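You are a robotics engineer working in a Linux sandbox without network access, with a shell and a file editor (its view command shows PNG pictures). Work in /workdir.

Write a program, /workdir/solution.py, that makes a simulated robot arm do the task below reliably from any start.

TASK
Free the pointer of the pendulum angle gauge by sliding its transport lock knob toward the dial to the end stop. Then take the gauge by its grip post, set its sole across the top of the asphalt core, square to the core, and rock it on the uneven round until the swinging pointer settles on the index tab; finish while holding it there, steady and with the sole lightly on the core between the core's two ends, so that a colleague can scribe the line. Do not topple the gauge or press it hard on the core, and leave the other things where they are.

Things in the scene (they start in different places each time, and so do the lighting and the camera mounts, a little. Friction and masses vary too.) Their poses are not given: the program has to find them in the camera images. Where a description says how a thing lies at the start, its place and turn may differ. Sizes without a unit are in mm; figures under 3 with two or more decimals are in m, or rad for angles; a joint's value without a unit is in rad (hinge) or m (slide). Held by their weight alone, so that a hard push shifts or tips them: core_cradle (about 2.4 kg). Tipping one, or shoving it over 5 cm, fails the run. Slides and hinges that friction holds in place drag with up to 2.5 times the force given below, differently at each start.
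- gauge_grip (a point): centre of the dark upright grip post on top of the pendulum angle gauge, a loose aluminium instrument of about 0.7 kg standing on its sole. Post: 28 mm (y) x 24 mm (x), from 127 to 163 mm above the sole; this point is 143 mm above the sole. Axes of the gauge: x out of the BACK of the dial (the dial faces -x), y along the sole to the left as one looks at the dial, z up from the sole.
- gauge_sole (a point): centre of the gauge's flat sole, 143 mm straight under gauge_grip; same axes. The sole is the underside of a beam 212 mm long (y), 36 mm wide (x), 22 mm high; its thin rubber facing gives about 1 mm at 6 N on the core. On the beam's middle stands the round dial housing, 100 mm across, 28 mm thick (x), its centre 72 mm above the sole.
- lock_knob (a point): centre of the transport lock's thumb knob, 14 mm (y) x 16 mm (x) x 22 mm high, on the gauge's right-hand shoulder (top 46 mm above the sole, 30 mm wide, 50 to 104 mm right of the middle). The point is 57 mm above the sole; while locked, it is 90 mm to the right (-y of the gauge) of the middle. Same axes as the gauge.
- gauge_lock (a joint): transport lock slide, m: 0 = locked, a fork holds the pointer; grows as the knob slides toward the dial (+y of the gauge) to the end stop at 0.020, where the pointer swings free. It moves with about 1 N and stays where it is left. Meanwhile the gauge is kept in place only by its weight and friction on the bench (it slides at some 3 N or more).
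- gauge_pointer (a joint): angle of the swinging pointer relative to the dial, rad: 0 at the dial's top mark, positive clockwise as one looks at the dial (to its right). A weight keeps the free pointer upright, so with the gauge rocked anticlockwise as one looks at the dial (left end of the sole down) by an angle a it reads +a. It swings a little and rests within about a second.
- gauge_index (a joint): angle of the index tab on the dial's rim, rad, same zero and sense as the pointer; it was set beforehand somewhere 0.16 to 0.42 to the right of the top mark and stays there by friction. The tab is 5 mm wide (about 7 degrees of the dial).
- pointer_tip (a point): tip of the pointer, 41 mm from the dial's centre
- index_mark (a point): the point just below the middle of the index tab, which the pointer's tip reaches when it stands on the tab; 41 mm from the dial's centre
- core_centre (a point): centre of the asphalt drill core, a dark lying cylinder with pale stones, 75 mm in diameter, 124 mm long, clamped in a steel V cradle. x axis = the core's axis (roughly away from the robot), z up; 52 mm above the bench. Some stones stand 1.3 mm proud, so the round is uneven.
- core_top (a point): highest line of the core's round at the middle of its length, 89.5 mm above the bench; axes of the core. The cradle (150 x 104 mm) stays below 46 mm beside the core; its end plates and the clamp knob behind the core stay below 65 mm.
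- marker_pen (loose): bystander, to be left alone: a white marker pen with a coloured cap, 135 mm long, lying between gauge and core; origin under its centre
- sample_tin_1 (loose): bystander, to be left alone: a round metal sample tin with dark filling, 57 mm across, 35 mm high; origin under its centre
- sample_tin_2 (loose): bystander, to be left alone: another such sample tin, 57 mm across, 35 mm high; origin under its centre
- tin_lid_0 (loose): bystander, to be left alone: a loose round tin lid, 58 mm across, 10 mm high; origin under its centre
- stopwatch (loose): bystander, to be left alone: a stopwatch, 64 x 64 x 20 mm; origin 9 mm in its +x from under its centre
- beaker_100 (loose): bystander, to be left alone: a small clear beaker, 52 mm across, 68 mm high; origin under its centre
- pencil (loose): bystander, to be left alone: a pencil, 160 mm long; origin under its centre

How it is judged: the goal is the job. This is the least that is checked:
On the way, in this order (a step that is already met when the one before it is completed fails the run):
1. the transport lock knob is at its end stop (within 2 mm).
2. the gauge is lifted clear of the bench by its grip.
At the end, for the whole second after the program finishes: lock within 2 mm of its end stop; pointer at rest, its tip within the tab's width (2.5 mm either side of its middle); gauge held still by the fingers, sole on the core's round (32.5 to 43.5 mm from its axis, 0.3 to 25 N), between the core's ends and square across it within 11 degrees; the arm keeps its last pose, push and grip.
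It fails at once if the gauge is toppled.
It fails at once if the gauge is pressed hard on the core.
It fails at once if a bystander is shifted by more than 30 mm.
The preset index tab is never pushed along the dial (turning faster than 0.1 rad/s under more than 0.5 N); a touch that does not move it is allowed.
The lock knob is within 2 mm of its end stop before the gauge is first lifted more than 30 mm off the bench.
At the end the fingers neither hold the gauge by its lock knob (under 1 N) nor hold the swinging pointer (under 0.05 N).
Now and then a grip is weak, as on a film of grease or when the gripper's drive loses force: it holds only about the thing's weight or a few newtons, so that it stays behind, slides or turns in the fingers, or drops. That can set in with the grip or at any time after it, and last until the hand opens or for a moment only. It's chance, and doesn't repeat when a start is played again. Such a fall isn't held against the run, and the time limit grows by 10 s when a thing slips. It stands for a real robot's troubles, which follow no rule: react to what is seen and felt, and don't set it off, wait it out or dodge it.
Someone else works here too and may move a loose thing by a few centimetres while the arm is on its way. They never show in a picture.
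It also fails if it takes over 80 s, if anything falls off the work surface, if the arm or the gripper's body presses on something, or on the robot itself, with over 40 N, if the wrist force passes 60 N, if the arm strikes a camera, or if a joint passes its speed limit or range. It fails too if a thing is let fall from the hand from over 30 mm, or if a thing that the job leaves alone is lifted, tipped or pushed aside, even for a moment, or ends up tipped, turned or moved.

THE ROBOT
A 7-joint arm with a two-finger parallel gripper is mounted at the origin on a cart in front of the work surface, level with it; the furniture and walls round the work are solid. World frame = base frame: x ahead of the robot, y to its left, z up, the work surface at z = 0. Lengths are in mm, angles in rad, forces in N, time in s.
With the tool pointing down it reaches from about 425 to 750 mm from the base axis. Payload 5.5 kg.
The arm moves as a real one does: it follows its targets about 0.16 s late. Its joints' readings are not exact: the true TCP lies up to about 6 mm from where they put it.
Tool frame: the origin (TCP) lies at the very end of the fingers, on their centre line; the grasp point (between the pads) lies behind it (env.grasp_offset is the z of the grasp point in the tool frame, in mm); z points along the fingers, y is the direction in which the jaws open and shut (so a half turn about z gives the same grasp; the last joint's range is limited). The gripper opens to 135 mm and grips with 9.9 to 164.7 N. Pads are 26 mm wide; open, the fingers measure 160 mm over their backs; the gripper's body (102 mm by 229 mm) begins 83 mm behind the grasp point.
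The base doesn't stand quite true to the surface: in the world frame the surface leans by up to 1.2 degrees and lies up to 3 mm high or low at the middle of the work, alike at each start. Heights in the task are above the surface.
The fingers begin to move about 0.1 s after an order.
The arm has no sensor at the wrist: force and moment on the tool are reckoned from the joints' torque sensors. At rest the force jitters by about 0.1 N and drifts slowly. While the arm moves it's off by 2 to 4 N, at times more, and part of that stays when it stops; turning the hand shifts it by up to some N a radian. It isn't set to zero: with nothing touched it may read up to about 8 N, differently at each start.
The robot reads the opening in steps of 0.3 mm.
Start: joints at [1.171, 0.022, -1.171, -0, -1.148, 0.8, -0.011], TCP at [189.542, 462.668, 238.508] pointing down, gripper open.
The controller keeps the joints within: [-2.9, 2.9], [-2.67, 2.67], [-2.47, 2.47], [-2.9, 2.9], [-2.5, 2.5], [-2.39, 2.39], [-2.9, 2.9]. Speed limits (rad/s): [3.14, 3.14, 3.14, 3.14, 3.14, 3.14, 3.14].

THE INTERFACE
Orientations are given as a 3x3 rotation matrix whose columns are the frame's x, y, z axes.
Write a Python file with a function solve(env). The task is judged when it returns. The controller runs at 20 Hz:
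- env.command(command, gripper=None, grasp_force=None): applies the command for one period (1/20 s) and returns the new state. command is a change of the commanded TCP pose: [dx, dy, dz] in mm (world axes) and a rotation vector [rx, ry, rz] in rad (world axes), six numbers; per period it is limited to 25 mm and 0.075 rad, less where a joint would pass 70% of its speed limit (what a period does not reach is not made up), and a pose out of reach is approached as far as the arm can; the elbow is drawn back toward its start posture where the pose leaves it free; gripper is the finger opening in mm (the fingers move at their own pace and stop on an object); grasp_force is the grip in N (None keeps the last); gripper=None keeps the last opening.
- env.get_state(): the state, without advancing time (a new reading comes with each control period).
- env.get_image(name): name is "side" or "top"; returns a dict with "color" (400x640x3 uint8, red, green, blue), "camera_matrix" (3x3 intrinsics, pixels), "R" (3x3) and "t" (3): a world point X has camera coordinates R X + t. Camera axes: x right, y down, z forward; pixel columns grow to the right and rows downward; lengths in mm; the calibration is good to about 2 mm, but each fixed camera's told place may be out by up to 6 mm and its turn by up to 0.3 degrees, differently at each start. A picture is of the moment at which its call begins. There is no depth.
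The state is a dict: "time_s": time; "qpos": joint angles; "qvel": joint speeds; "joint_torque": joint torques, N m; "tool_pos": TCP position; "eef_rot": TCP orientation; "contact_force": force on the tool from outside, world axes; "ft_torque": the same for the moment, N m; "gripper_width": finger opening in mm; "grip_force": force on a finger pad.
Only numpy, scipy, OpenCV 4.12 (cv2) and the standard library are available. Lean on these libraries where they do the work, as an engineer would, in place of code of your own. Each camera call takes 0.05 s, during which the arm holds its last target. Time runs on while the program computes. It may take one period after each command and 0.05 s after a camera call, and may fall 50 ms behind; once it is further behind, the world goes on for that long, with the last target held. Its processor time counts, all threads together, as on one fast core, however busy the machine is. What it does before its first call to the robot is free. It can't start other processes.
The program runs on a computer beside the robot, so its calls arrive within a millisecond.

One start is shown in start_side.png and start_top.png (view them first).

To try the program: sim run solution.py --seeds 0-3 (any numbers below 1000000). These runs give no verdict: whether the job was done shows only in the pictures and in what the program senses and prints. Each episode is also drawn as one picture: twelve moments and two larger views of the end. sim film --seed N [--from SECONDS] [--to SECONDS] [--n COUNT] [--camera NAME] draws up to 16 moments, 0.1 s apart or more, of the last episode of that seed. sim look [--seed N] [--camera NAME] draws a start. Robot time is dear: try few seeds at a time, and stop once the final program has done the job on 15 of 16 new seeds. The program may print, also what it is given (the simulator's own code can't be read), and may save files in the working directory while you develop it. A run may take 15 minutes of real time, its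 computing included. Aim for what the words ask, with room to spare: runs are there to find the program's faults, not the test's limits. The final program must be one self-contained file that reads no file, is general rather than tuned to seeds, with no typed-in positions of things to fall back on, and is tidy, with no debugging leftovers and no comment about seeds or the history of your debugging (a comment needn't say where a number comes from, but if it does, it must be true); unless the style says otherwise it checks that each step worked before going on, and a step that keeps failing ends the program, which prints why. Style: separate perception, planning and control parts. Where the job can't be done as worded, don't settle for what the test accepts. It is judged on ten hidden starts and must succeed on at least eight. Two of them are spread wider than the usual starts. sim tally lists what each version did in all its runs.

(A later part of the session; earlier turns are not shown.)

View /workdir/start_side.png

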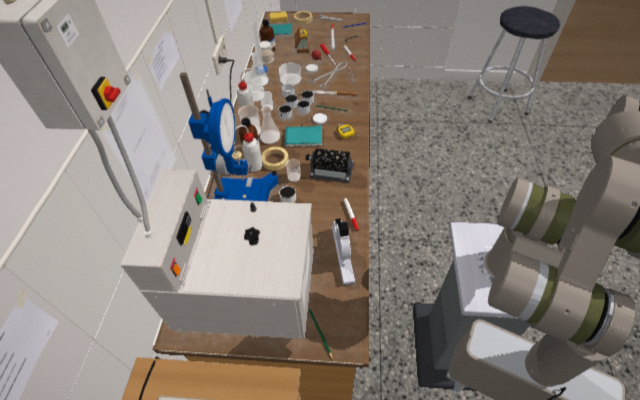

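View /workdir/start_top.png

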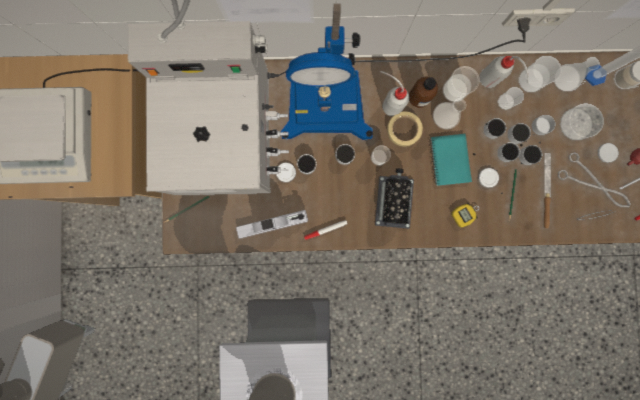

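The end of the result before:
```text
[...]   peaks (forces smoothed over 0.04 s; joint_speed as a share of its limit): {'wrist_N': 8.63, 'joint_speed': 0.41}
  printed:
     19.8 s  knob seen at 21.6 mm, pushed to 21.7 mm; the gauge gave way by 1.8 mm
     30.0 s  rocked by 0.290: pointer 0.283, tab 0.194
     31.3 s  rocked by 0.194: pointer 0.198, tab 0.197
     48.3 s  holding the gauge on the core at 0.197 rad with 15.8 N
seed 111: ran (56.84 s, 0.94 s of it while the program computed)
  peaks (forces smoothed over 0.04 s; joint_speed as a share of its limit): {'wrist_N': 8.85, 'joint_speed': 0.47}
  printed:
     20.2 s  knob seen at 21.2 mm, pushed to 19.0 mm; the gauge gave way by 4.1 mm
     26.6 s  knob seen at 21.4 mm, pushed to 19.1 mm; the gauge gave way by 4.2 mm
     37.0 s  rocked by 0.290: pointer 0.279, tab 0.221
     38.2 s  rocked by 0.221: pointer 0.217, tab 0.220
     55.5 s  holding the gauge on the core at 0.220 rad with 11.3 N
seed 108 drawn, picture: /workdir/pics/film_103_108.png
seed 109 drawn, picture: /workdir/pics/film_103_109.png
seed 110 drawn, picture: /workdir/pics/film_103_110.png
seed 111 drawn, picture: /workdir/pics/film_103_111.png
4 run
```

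```bash
cd /workdir && sim run solution.py --seeds 112-115; sim run solution.py --seeds 116-119
```

```text
seed 112: ran (57.78 s, 1.48 s of it while the program computed)
  peaks (forces smoothed over 0.04 s; joint_speed as a share of its limit): {'wrist_N': 9.06, 'joint_speed': 0.5}
  printed:
     20.6 s  knob seen at 20.3 mm, pushed to 19.0 mm; the gauge gave way by 3.7 mm
     27.1 s  knob seen at 21.1 mm, pushed to 19.3 mm; the gauge gave way by 3.8 mm
     38.2 s  rocked by 0.290: pointer 0.287, tab 0.251
     39.4 s  rocked by 0.251: pointer 0.250, tab 0.248
     56.5 s  holding the gauge on the core at 0.248 rad with 13.6 N
seed 113: ran (50.4 s, 0.45 s of it while the program computed)
  peaks (forces smoothed over 0.04 s; joint_speed as a share of its limit): {'wrist_N': 8.22, 'joint_speed': 0.47}
  printed:
     19.6 s  knob seen at 21.5 mm, pushed to 19.7 mm; the gauge gave way by 3.7 mm
     30.2 s  rocked by 0.290: pointer 0.274, tab 0.238
     31.4 s  rocked by 0.238: pointer 0.234, tab 0.236
     49.1 s  holding the gauge on the core at 0.236 rad with 12.9 N
seed 114: ran (49.45 s, 0.85 s of it while the program computed)
  peaks (forces smoothed over 0.04 s; joint_speed as a share of its limit): {'wrist_N': 9.07, 'joint_speed': 0.41}
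  printed:
     19.8 s  knob seen at 19.7 mm, pushed to 20.7 mm; the gauge gave way by 3.2 mm
     29.7 s  rocked by 0.290: pointer 0.271, tab 0.390
     31.0 s  rocked by 0.390: pointer 0.372, tab 0.397
     48.1 s  holding the gauge on the core at 0.397 rad with 12.3 N
seed 115: ran (71.68 s, 1.23 s of it while the program computed)
  peaks (forces smoothed over 0.04 s; joint_speed as a share of its limit): {'wrist_N': 9.06, 'joint_speed': 0.39}
  printed:
     19.4 s  knob seen at 21.8 mm, pushed to 22.3 mm; the gauge gave way by 1.2 mm
     29.6 s  rocked by 0.290: pointer 0.286, tab 0.216
     30.2 s  the grip has weakened
     40.0 s  stepping aside to see the gauge
     50.9 s  rocked by 0.290: pointer 0.288, tab 0.219
     52.1 s  rocked by 0.219: pointer 0.209, tab 0.227
     70.4 s  holding the gauge on the core at 0.227 rad with 11.2 N
seed 112 drawn, picture: /workdir/pics/film_107_112.png
seed 113 drawn, picture: /workdir/pics/film_107_113.png
seed 114 drawn, picture: /workdir/pics/film_107_114.png
seed 115 drawn, picture: /workdir/pics/film_107_115.png
4 run
seed 116: ran (49.48 s, 0.68 s of it while the program computed)
  peaks (forces smoothed over 0.04 s; joint_speed as a share of its limit): {'wrist_N': 7.28, 'joint_speed': 0.41}
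  printed:
     19.5 s  knob seen at 21.9 mm, pushed to 20.8 mm; the gauge gave way by 2.9 mm
     30.2 s  rocked by 0.290: pointer 0.281, tab 0.245
     31.4 s  rocked by 0.245: pointer 0.253, tab 0.248
     48.2 s  holding the gauge on the core at 0.248 rad with 12.0 N
seed 117: ran (58.29 s, 0.94 s of it while the program computed)
  peaks (forces smoothed over 0.04 s; joint_speed as a share of its limit): {'wrist_N': 8.84, 'joint_speed': 0.49}; upsets: ['angle_gauge was moved 29 mm at 3.7 s']
  printed:
     20.4 s  knob seen at 19.3 mm, pushed to 18.4 mm; the gauge gave way by 4.5 mm
     27.0 s  knob seen at 19.4 mm, pushed to 18.4 mm; the gauge gave way by 4.7 mm
     37.6 s  rocked by 0.290: pointer 0.281, tab 0.216
     38.9 s  rocked by 0.216: pointer 0.211, tab 0.215
     57.0 s  holding the gauge on the core at 0.215 rad with 11.7 N
seed 118: ran (69.71 s, 0.81 s of it while the program computed)
  peaks (forces smoothed over 0.04 s; joint_speed as a share of its limit): {'wrist_N': 15.12, 'joint_speed': 0.46}; upsets: ['angle_gauge was moved 15 mm at 3.6 s']
  printed:
     19.8 s  knob seen at 20.6 mm, pushed to 18.9 mm; the gauge gave way by 4.1 mm
     26.3 s  knob seen at 20.7 mm, pushed to 18.9 mm; the gauge gave way by 4.3 mm
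     37.2 s  rocked by 0.290: pointer 0.288, tab 0.277
     68.4 s  holding the gauge on the core at 0.277 rad with 12.1 N
seed 119: ran (53.83 s, 0.83 s of it while the program computed)
  peaks (forces smoothed over 0.04 s; joint_speed as a share of its limit): {'wrist_N': 8.11, 'joint_speed': 0.45}; upsets: ['angle_gauge was moved 27 mm at 6.1 s']
  printed:
      7.8 s  stepping aside to see the gauge
     22.6 s  knob seen at 20.0 mm, pushed to 20.7 mm; the gauge gave way by 2.4 mm
     33.0 s  rocked by 0.290: pointer 0.280, tab 0.307
     52.5 s  holding the gauge on the core at 0.307 rad with 11.2 N
seed 116 drawn, picture: /workdir/pics/film_111_116.png
seed 117 drawn, picture: /workdir/pics/film_111_117.png
seed 118 drawn, picture: /workdir/pics/film_111_118.png
seed 119 drawn, picture: /workdir/pics/film_111_119.png
4 run
```

```bash
cd /workdir && python3 - <<'E'
import cv2,glob,numpy as np
l=[]
for s in range(104,120):
    im=cv2.imread(sorted(glob.glob('pics/film_*_%d.png'%s))[-1])[675:]
    c=cv2.resize(im[130:330,210:470],None,fx=1.75,fy=1.75,interpolation=cv2.INTER_CUBIC);cv2.putText(c,str(s),(5,18),0,.6,(0,255,255),2);l.append(c)
cv2.imwrite('z1.png',np.vstack([np.hstack(l[i:i+4]) for i in range(0,16,4)]))
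E
sim film --seed 118 --from 42 --to 69 --n 16 --camera top; sim tally | tail -8
```

View /workdir/z1.png

View /workdir/pics/film_107_115.png

```text
picture: /workdir/pics/part_2_118.png
version 18, rf1.py: 1 runs, on seeds 35; peak wrist force 5 N, highest fall 0 mm, largest shift of a thing to be left alone 0 mm
version 19, r.py: 8 runs, on seeds 4,32,35-36,40-43; peak wrist force 9 N, highest fall 0 mm, largest shift of a thing to be left alone 0 mm
version 20, r.py: 8 runs, on seeds 36,44-50; peak wrist force 76 N, highest fall 0 mm, largest shift of a thing to be left alone 0 mm
version 21, r.py: 3 runs, on seeds 46,49-50; peak wrist force 10 N, highest fall 0 mm, largest shift of a thing to be left alone 0 mm
version 22, solution.py: 4 runs, on seeds 100-103; peak wrist force 9 N, highest fall 0 mm, largest shift of a thing to be left alone 0 mm
version 23, r.py: 2 runs, on seeds 101-102; peak wrist force 8 N, highest fall 0 mm, largest shift of a thing to be left alone 0 mm
version 24, r.py: 2 runs, on seeds 49,102; peak wrist force 9 N, highest fall 0 mm, largest shift of a thing to be left alone 0 mm
version 25, solution.py as it stands: 16 runs, on seeds 104-119; peak wrist force 15 N, highest fall 0 mm, largest shift of a thing to be left alone 0 mm
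```

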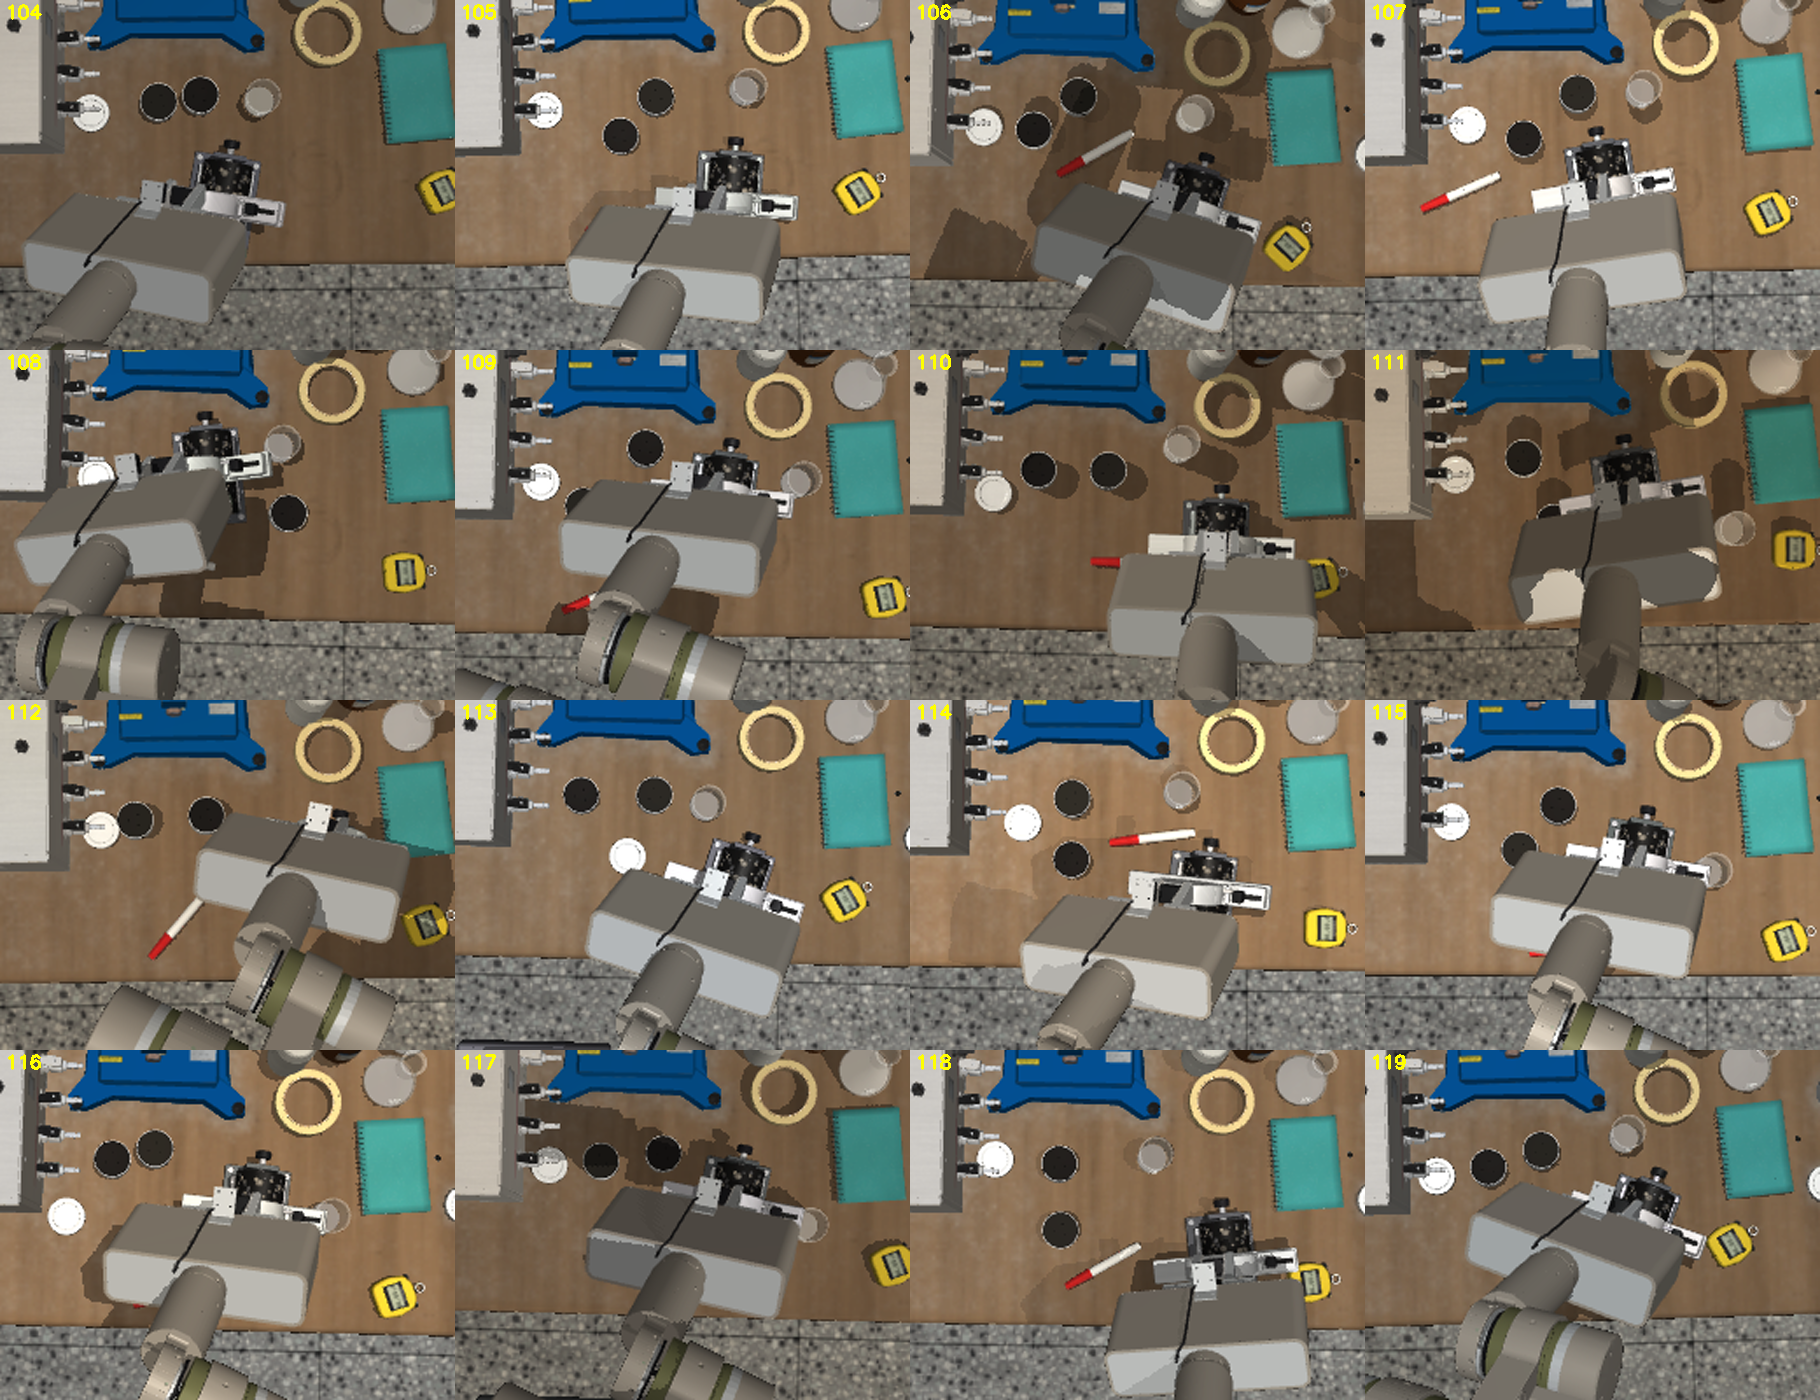

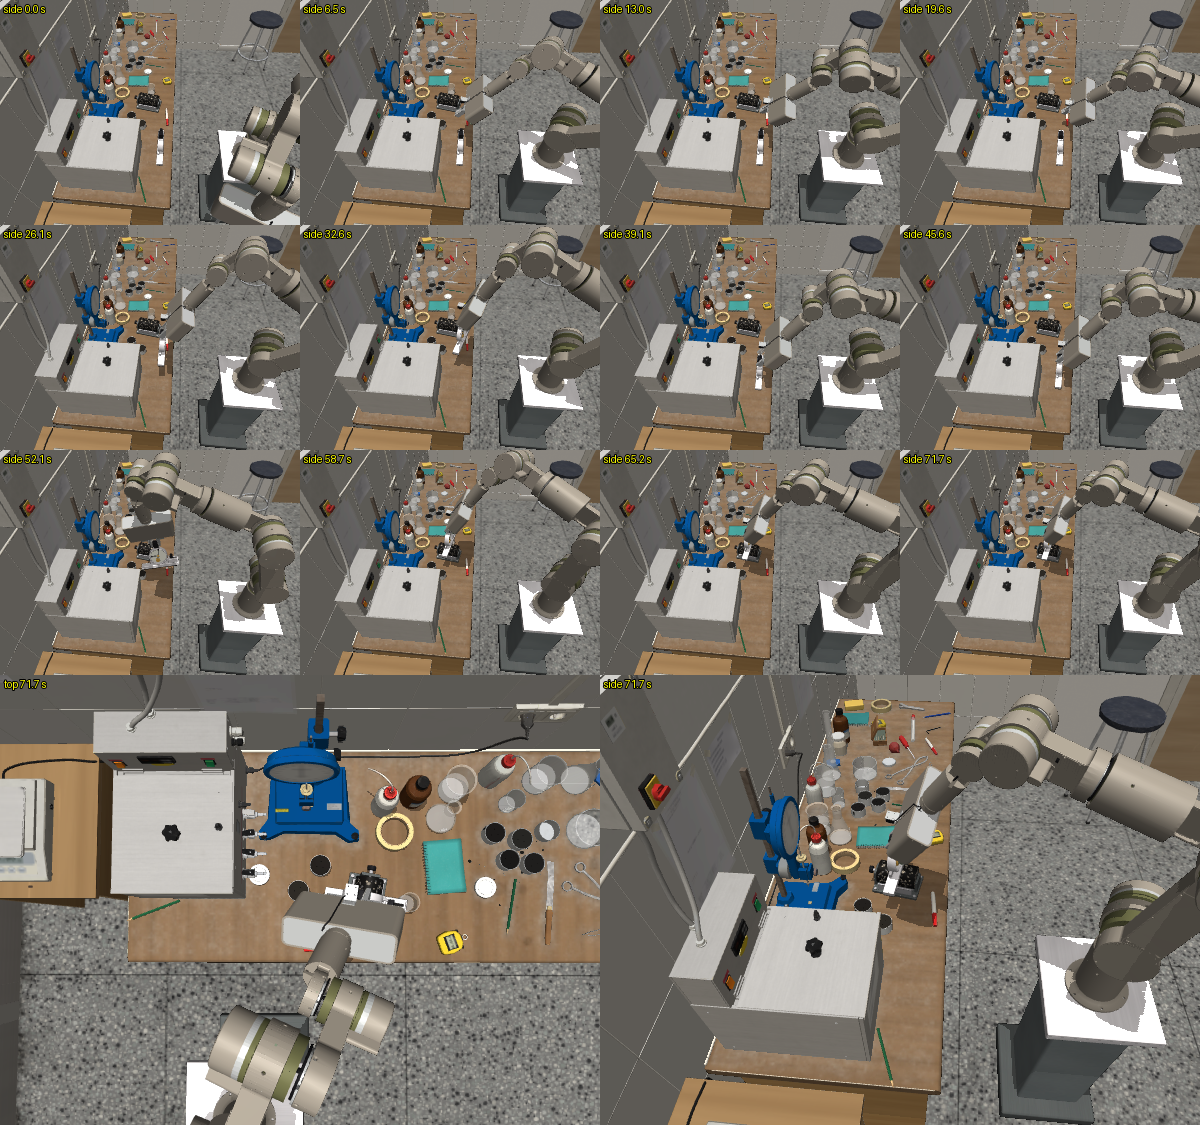

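View /workdir/pics/part_2_118.png

```bash
cd /workdir && python3 - <<'E'
import cv2,glob,numpy as np
l=[]
for s in (110,118,112):
    im=cv2.imread(sorted(glob.glob('pics/film_*_%d.png'%s))[-1])[675:]
    a=cv2.resize(im[160:300,280:430],None,fx=4,fy=4,interpolation=cv2.INTER_CUBIC)
    b=cv2.resize(im[130:270,840:990],None,fx=4,fy=4,interpolation=cv2.INTER_CUBIC);l.append(np.vstack([a,b]))
cv2.imwrite('z2.png',np.hstack(l))
E
```

View /workdir/z2.png

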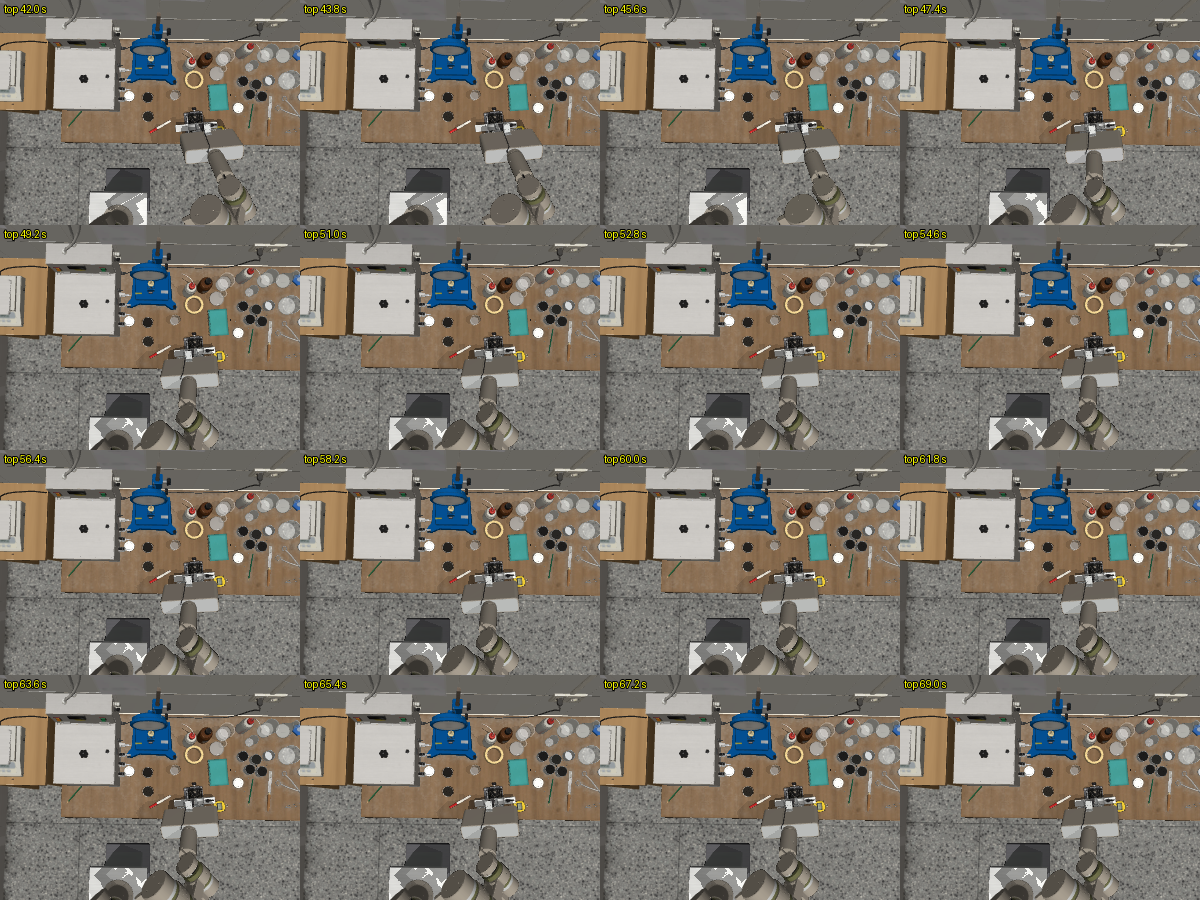

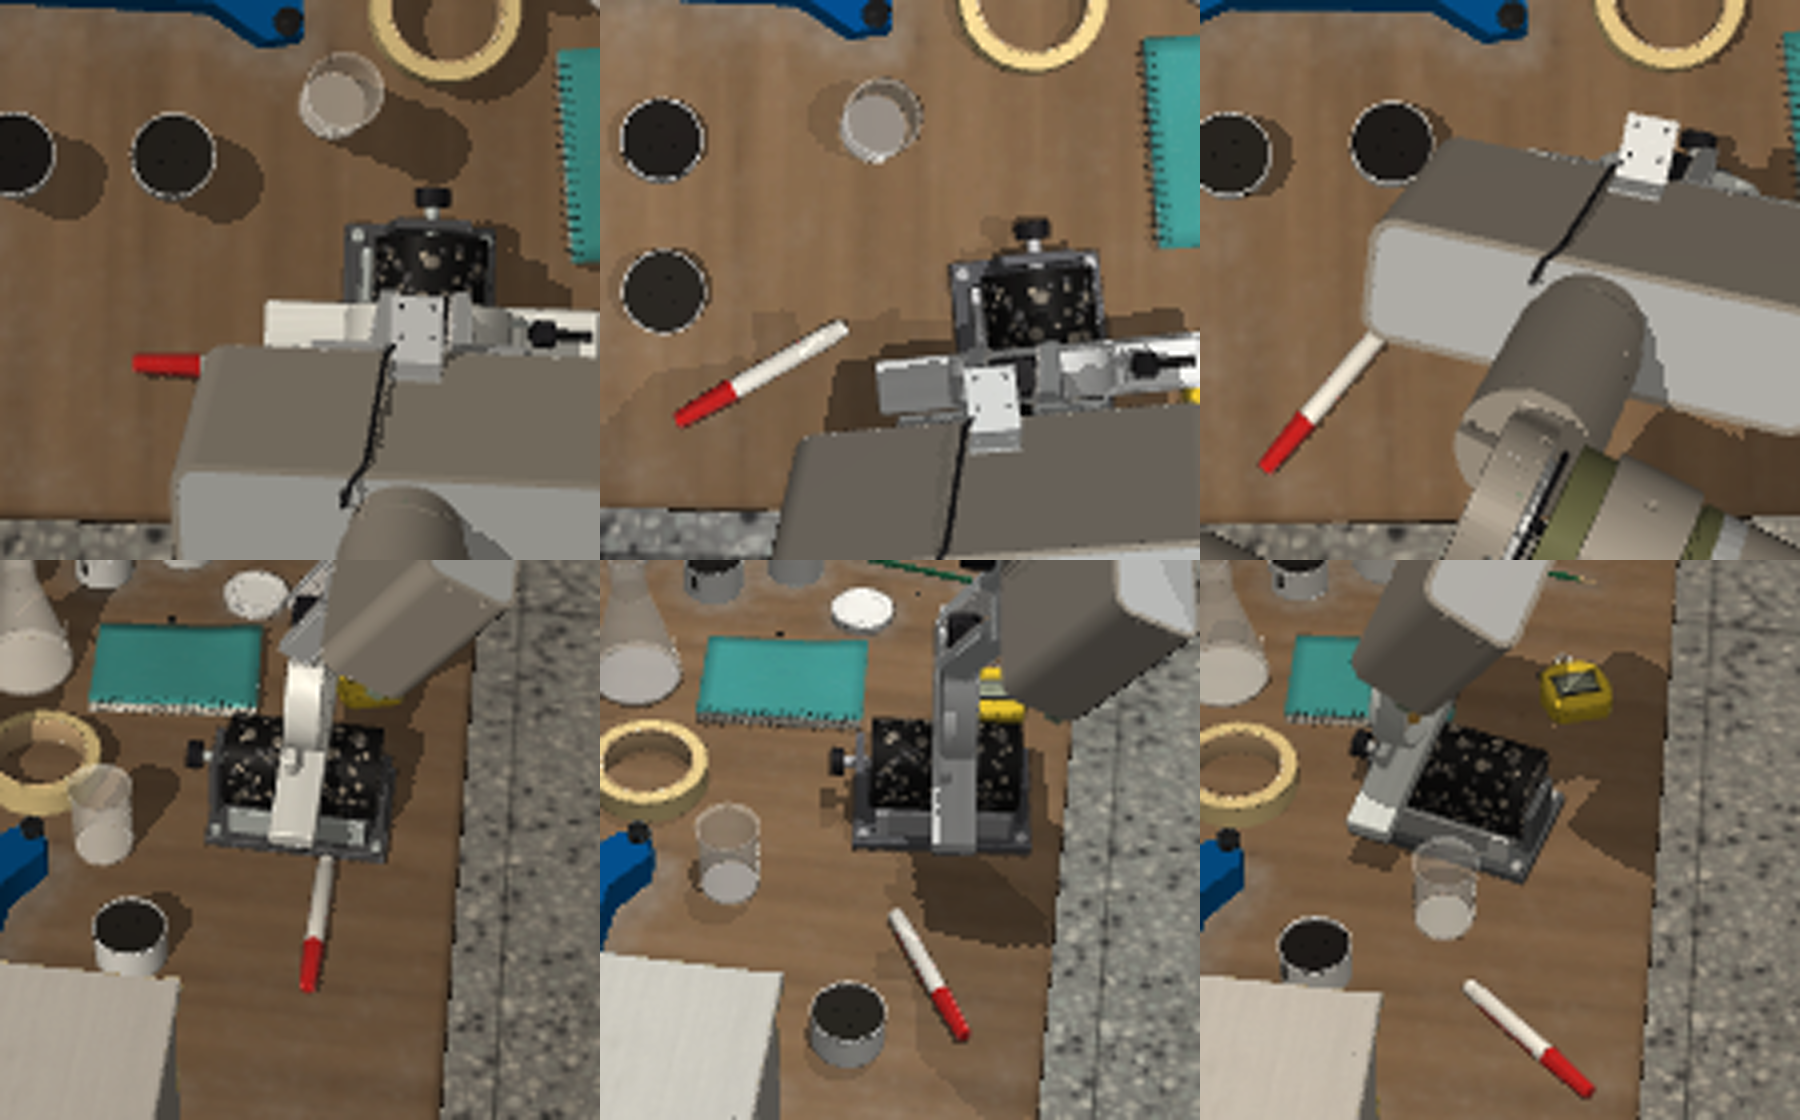

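```bash
cd /workdir && grep -n -i "seed\|debug\|STAT\b\|open(\|pickle\|TODO" solution.py; grep -n "^import\|^from\|print(" solution.py; python3 -m pyflakes solution.py; awk 'length>120' solution.py | wc -l; wc -l solution.py; sim tally | awk -F'highest fall' '{print $2}' | sort | uniq -c
```

```text
6:import copy
8:import cv2
9:import numpy as np
10:from scipy import ndimage
11:from scipy.spatial.transform import Rotation
830:        print("%5.1f s  %s" % (self.arm.state["time_s"], text))
1101:        print("Stopped:", reason)
0
1101 solution.py
      1 
     12  0 mm, largest shift of a thing to be left alone 0 mm
```

```bash
cd /workdir && sim tally | cut -c1-260
```

```text
versions 1-13: 49 runs
version 14, r.py: 8 runs, on seeds 9,21,23,27-31; peak wrist force 16 N, highest fall 0 mm, largest shift of a thing to be left alone 0 mm
version 15, r.py: 8 runs, on seeds 32-39; peak wrist force 13 N, highest fall 0 mm, largest shift of a thing to be left alone 0 mm
version 16, rf2.py: 1 runs, on seeds 35; peak wrist force 5 N, highest fall 0 mm, largest shift of a thing to be left alone 0 mm
version 17, rf3.py: 1 runs, on seeds 35; peak wrist force 5 N, highest fall 0 mm, largest shift of a thing to be left alone 0 mm
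version 18, rf1.py: 1 runs, on seeds 35; peak wrist force 5 N, highest fall 0 mm, largest shift of a thing to be left alone 0 mm
version 19, r.py: 8 runs, on seeds 4,32,35-36,40-43; peak wrist force 9 N, highest fall 0 mm, largest shift of a thing to be left alone 0 mm
version 20, r.py: 8 runs, on seeds 36,44-50; peak wrist force 76 N, highest fall 0 mm, largest shift of a thing to be left alone 0 mm
version 21, r.py: 3 runs, on seeds 46,49-50; peak wrist force 10 N, highest fall 0 mm, largest shift of a thing to be left alone 0 mm
version 22, solution.py: 4 runs, on seeds 100-103; peak wrist force 9 N, highest fall 0 mm, largest shift of a thing to be left alone 0 mm
version 23, r.py: 2 runs, on seeds 101-102; peak wrist force 8 N, highest fall 0 mm, largest shift of a thing to be left alone 0 mm
version 24, r.py: 2 runs, on seeds 49,102; peak wrist force 9 N, highest fall 0 mm, largest shift of a thing to be left alone 0 mm
version 25, solution.py as it stands: 16 runs, on seeds 104-119; peak wrist force 15 N, highest fall 0 mm, largest shift of a thing to be left alone 0 mm
```

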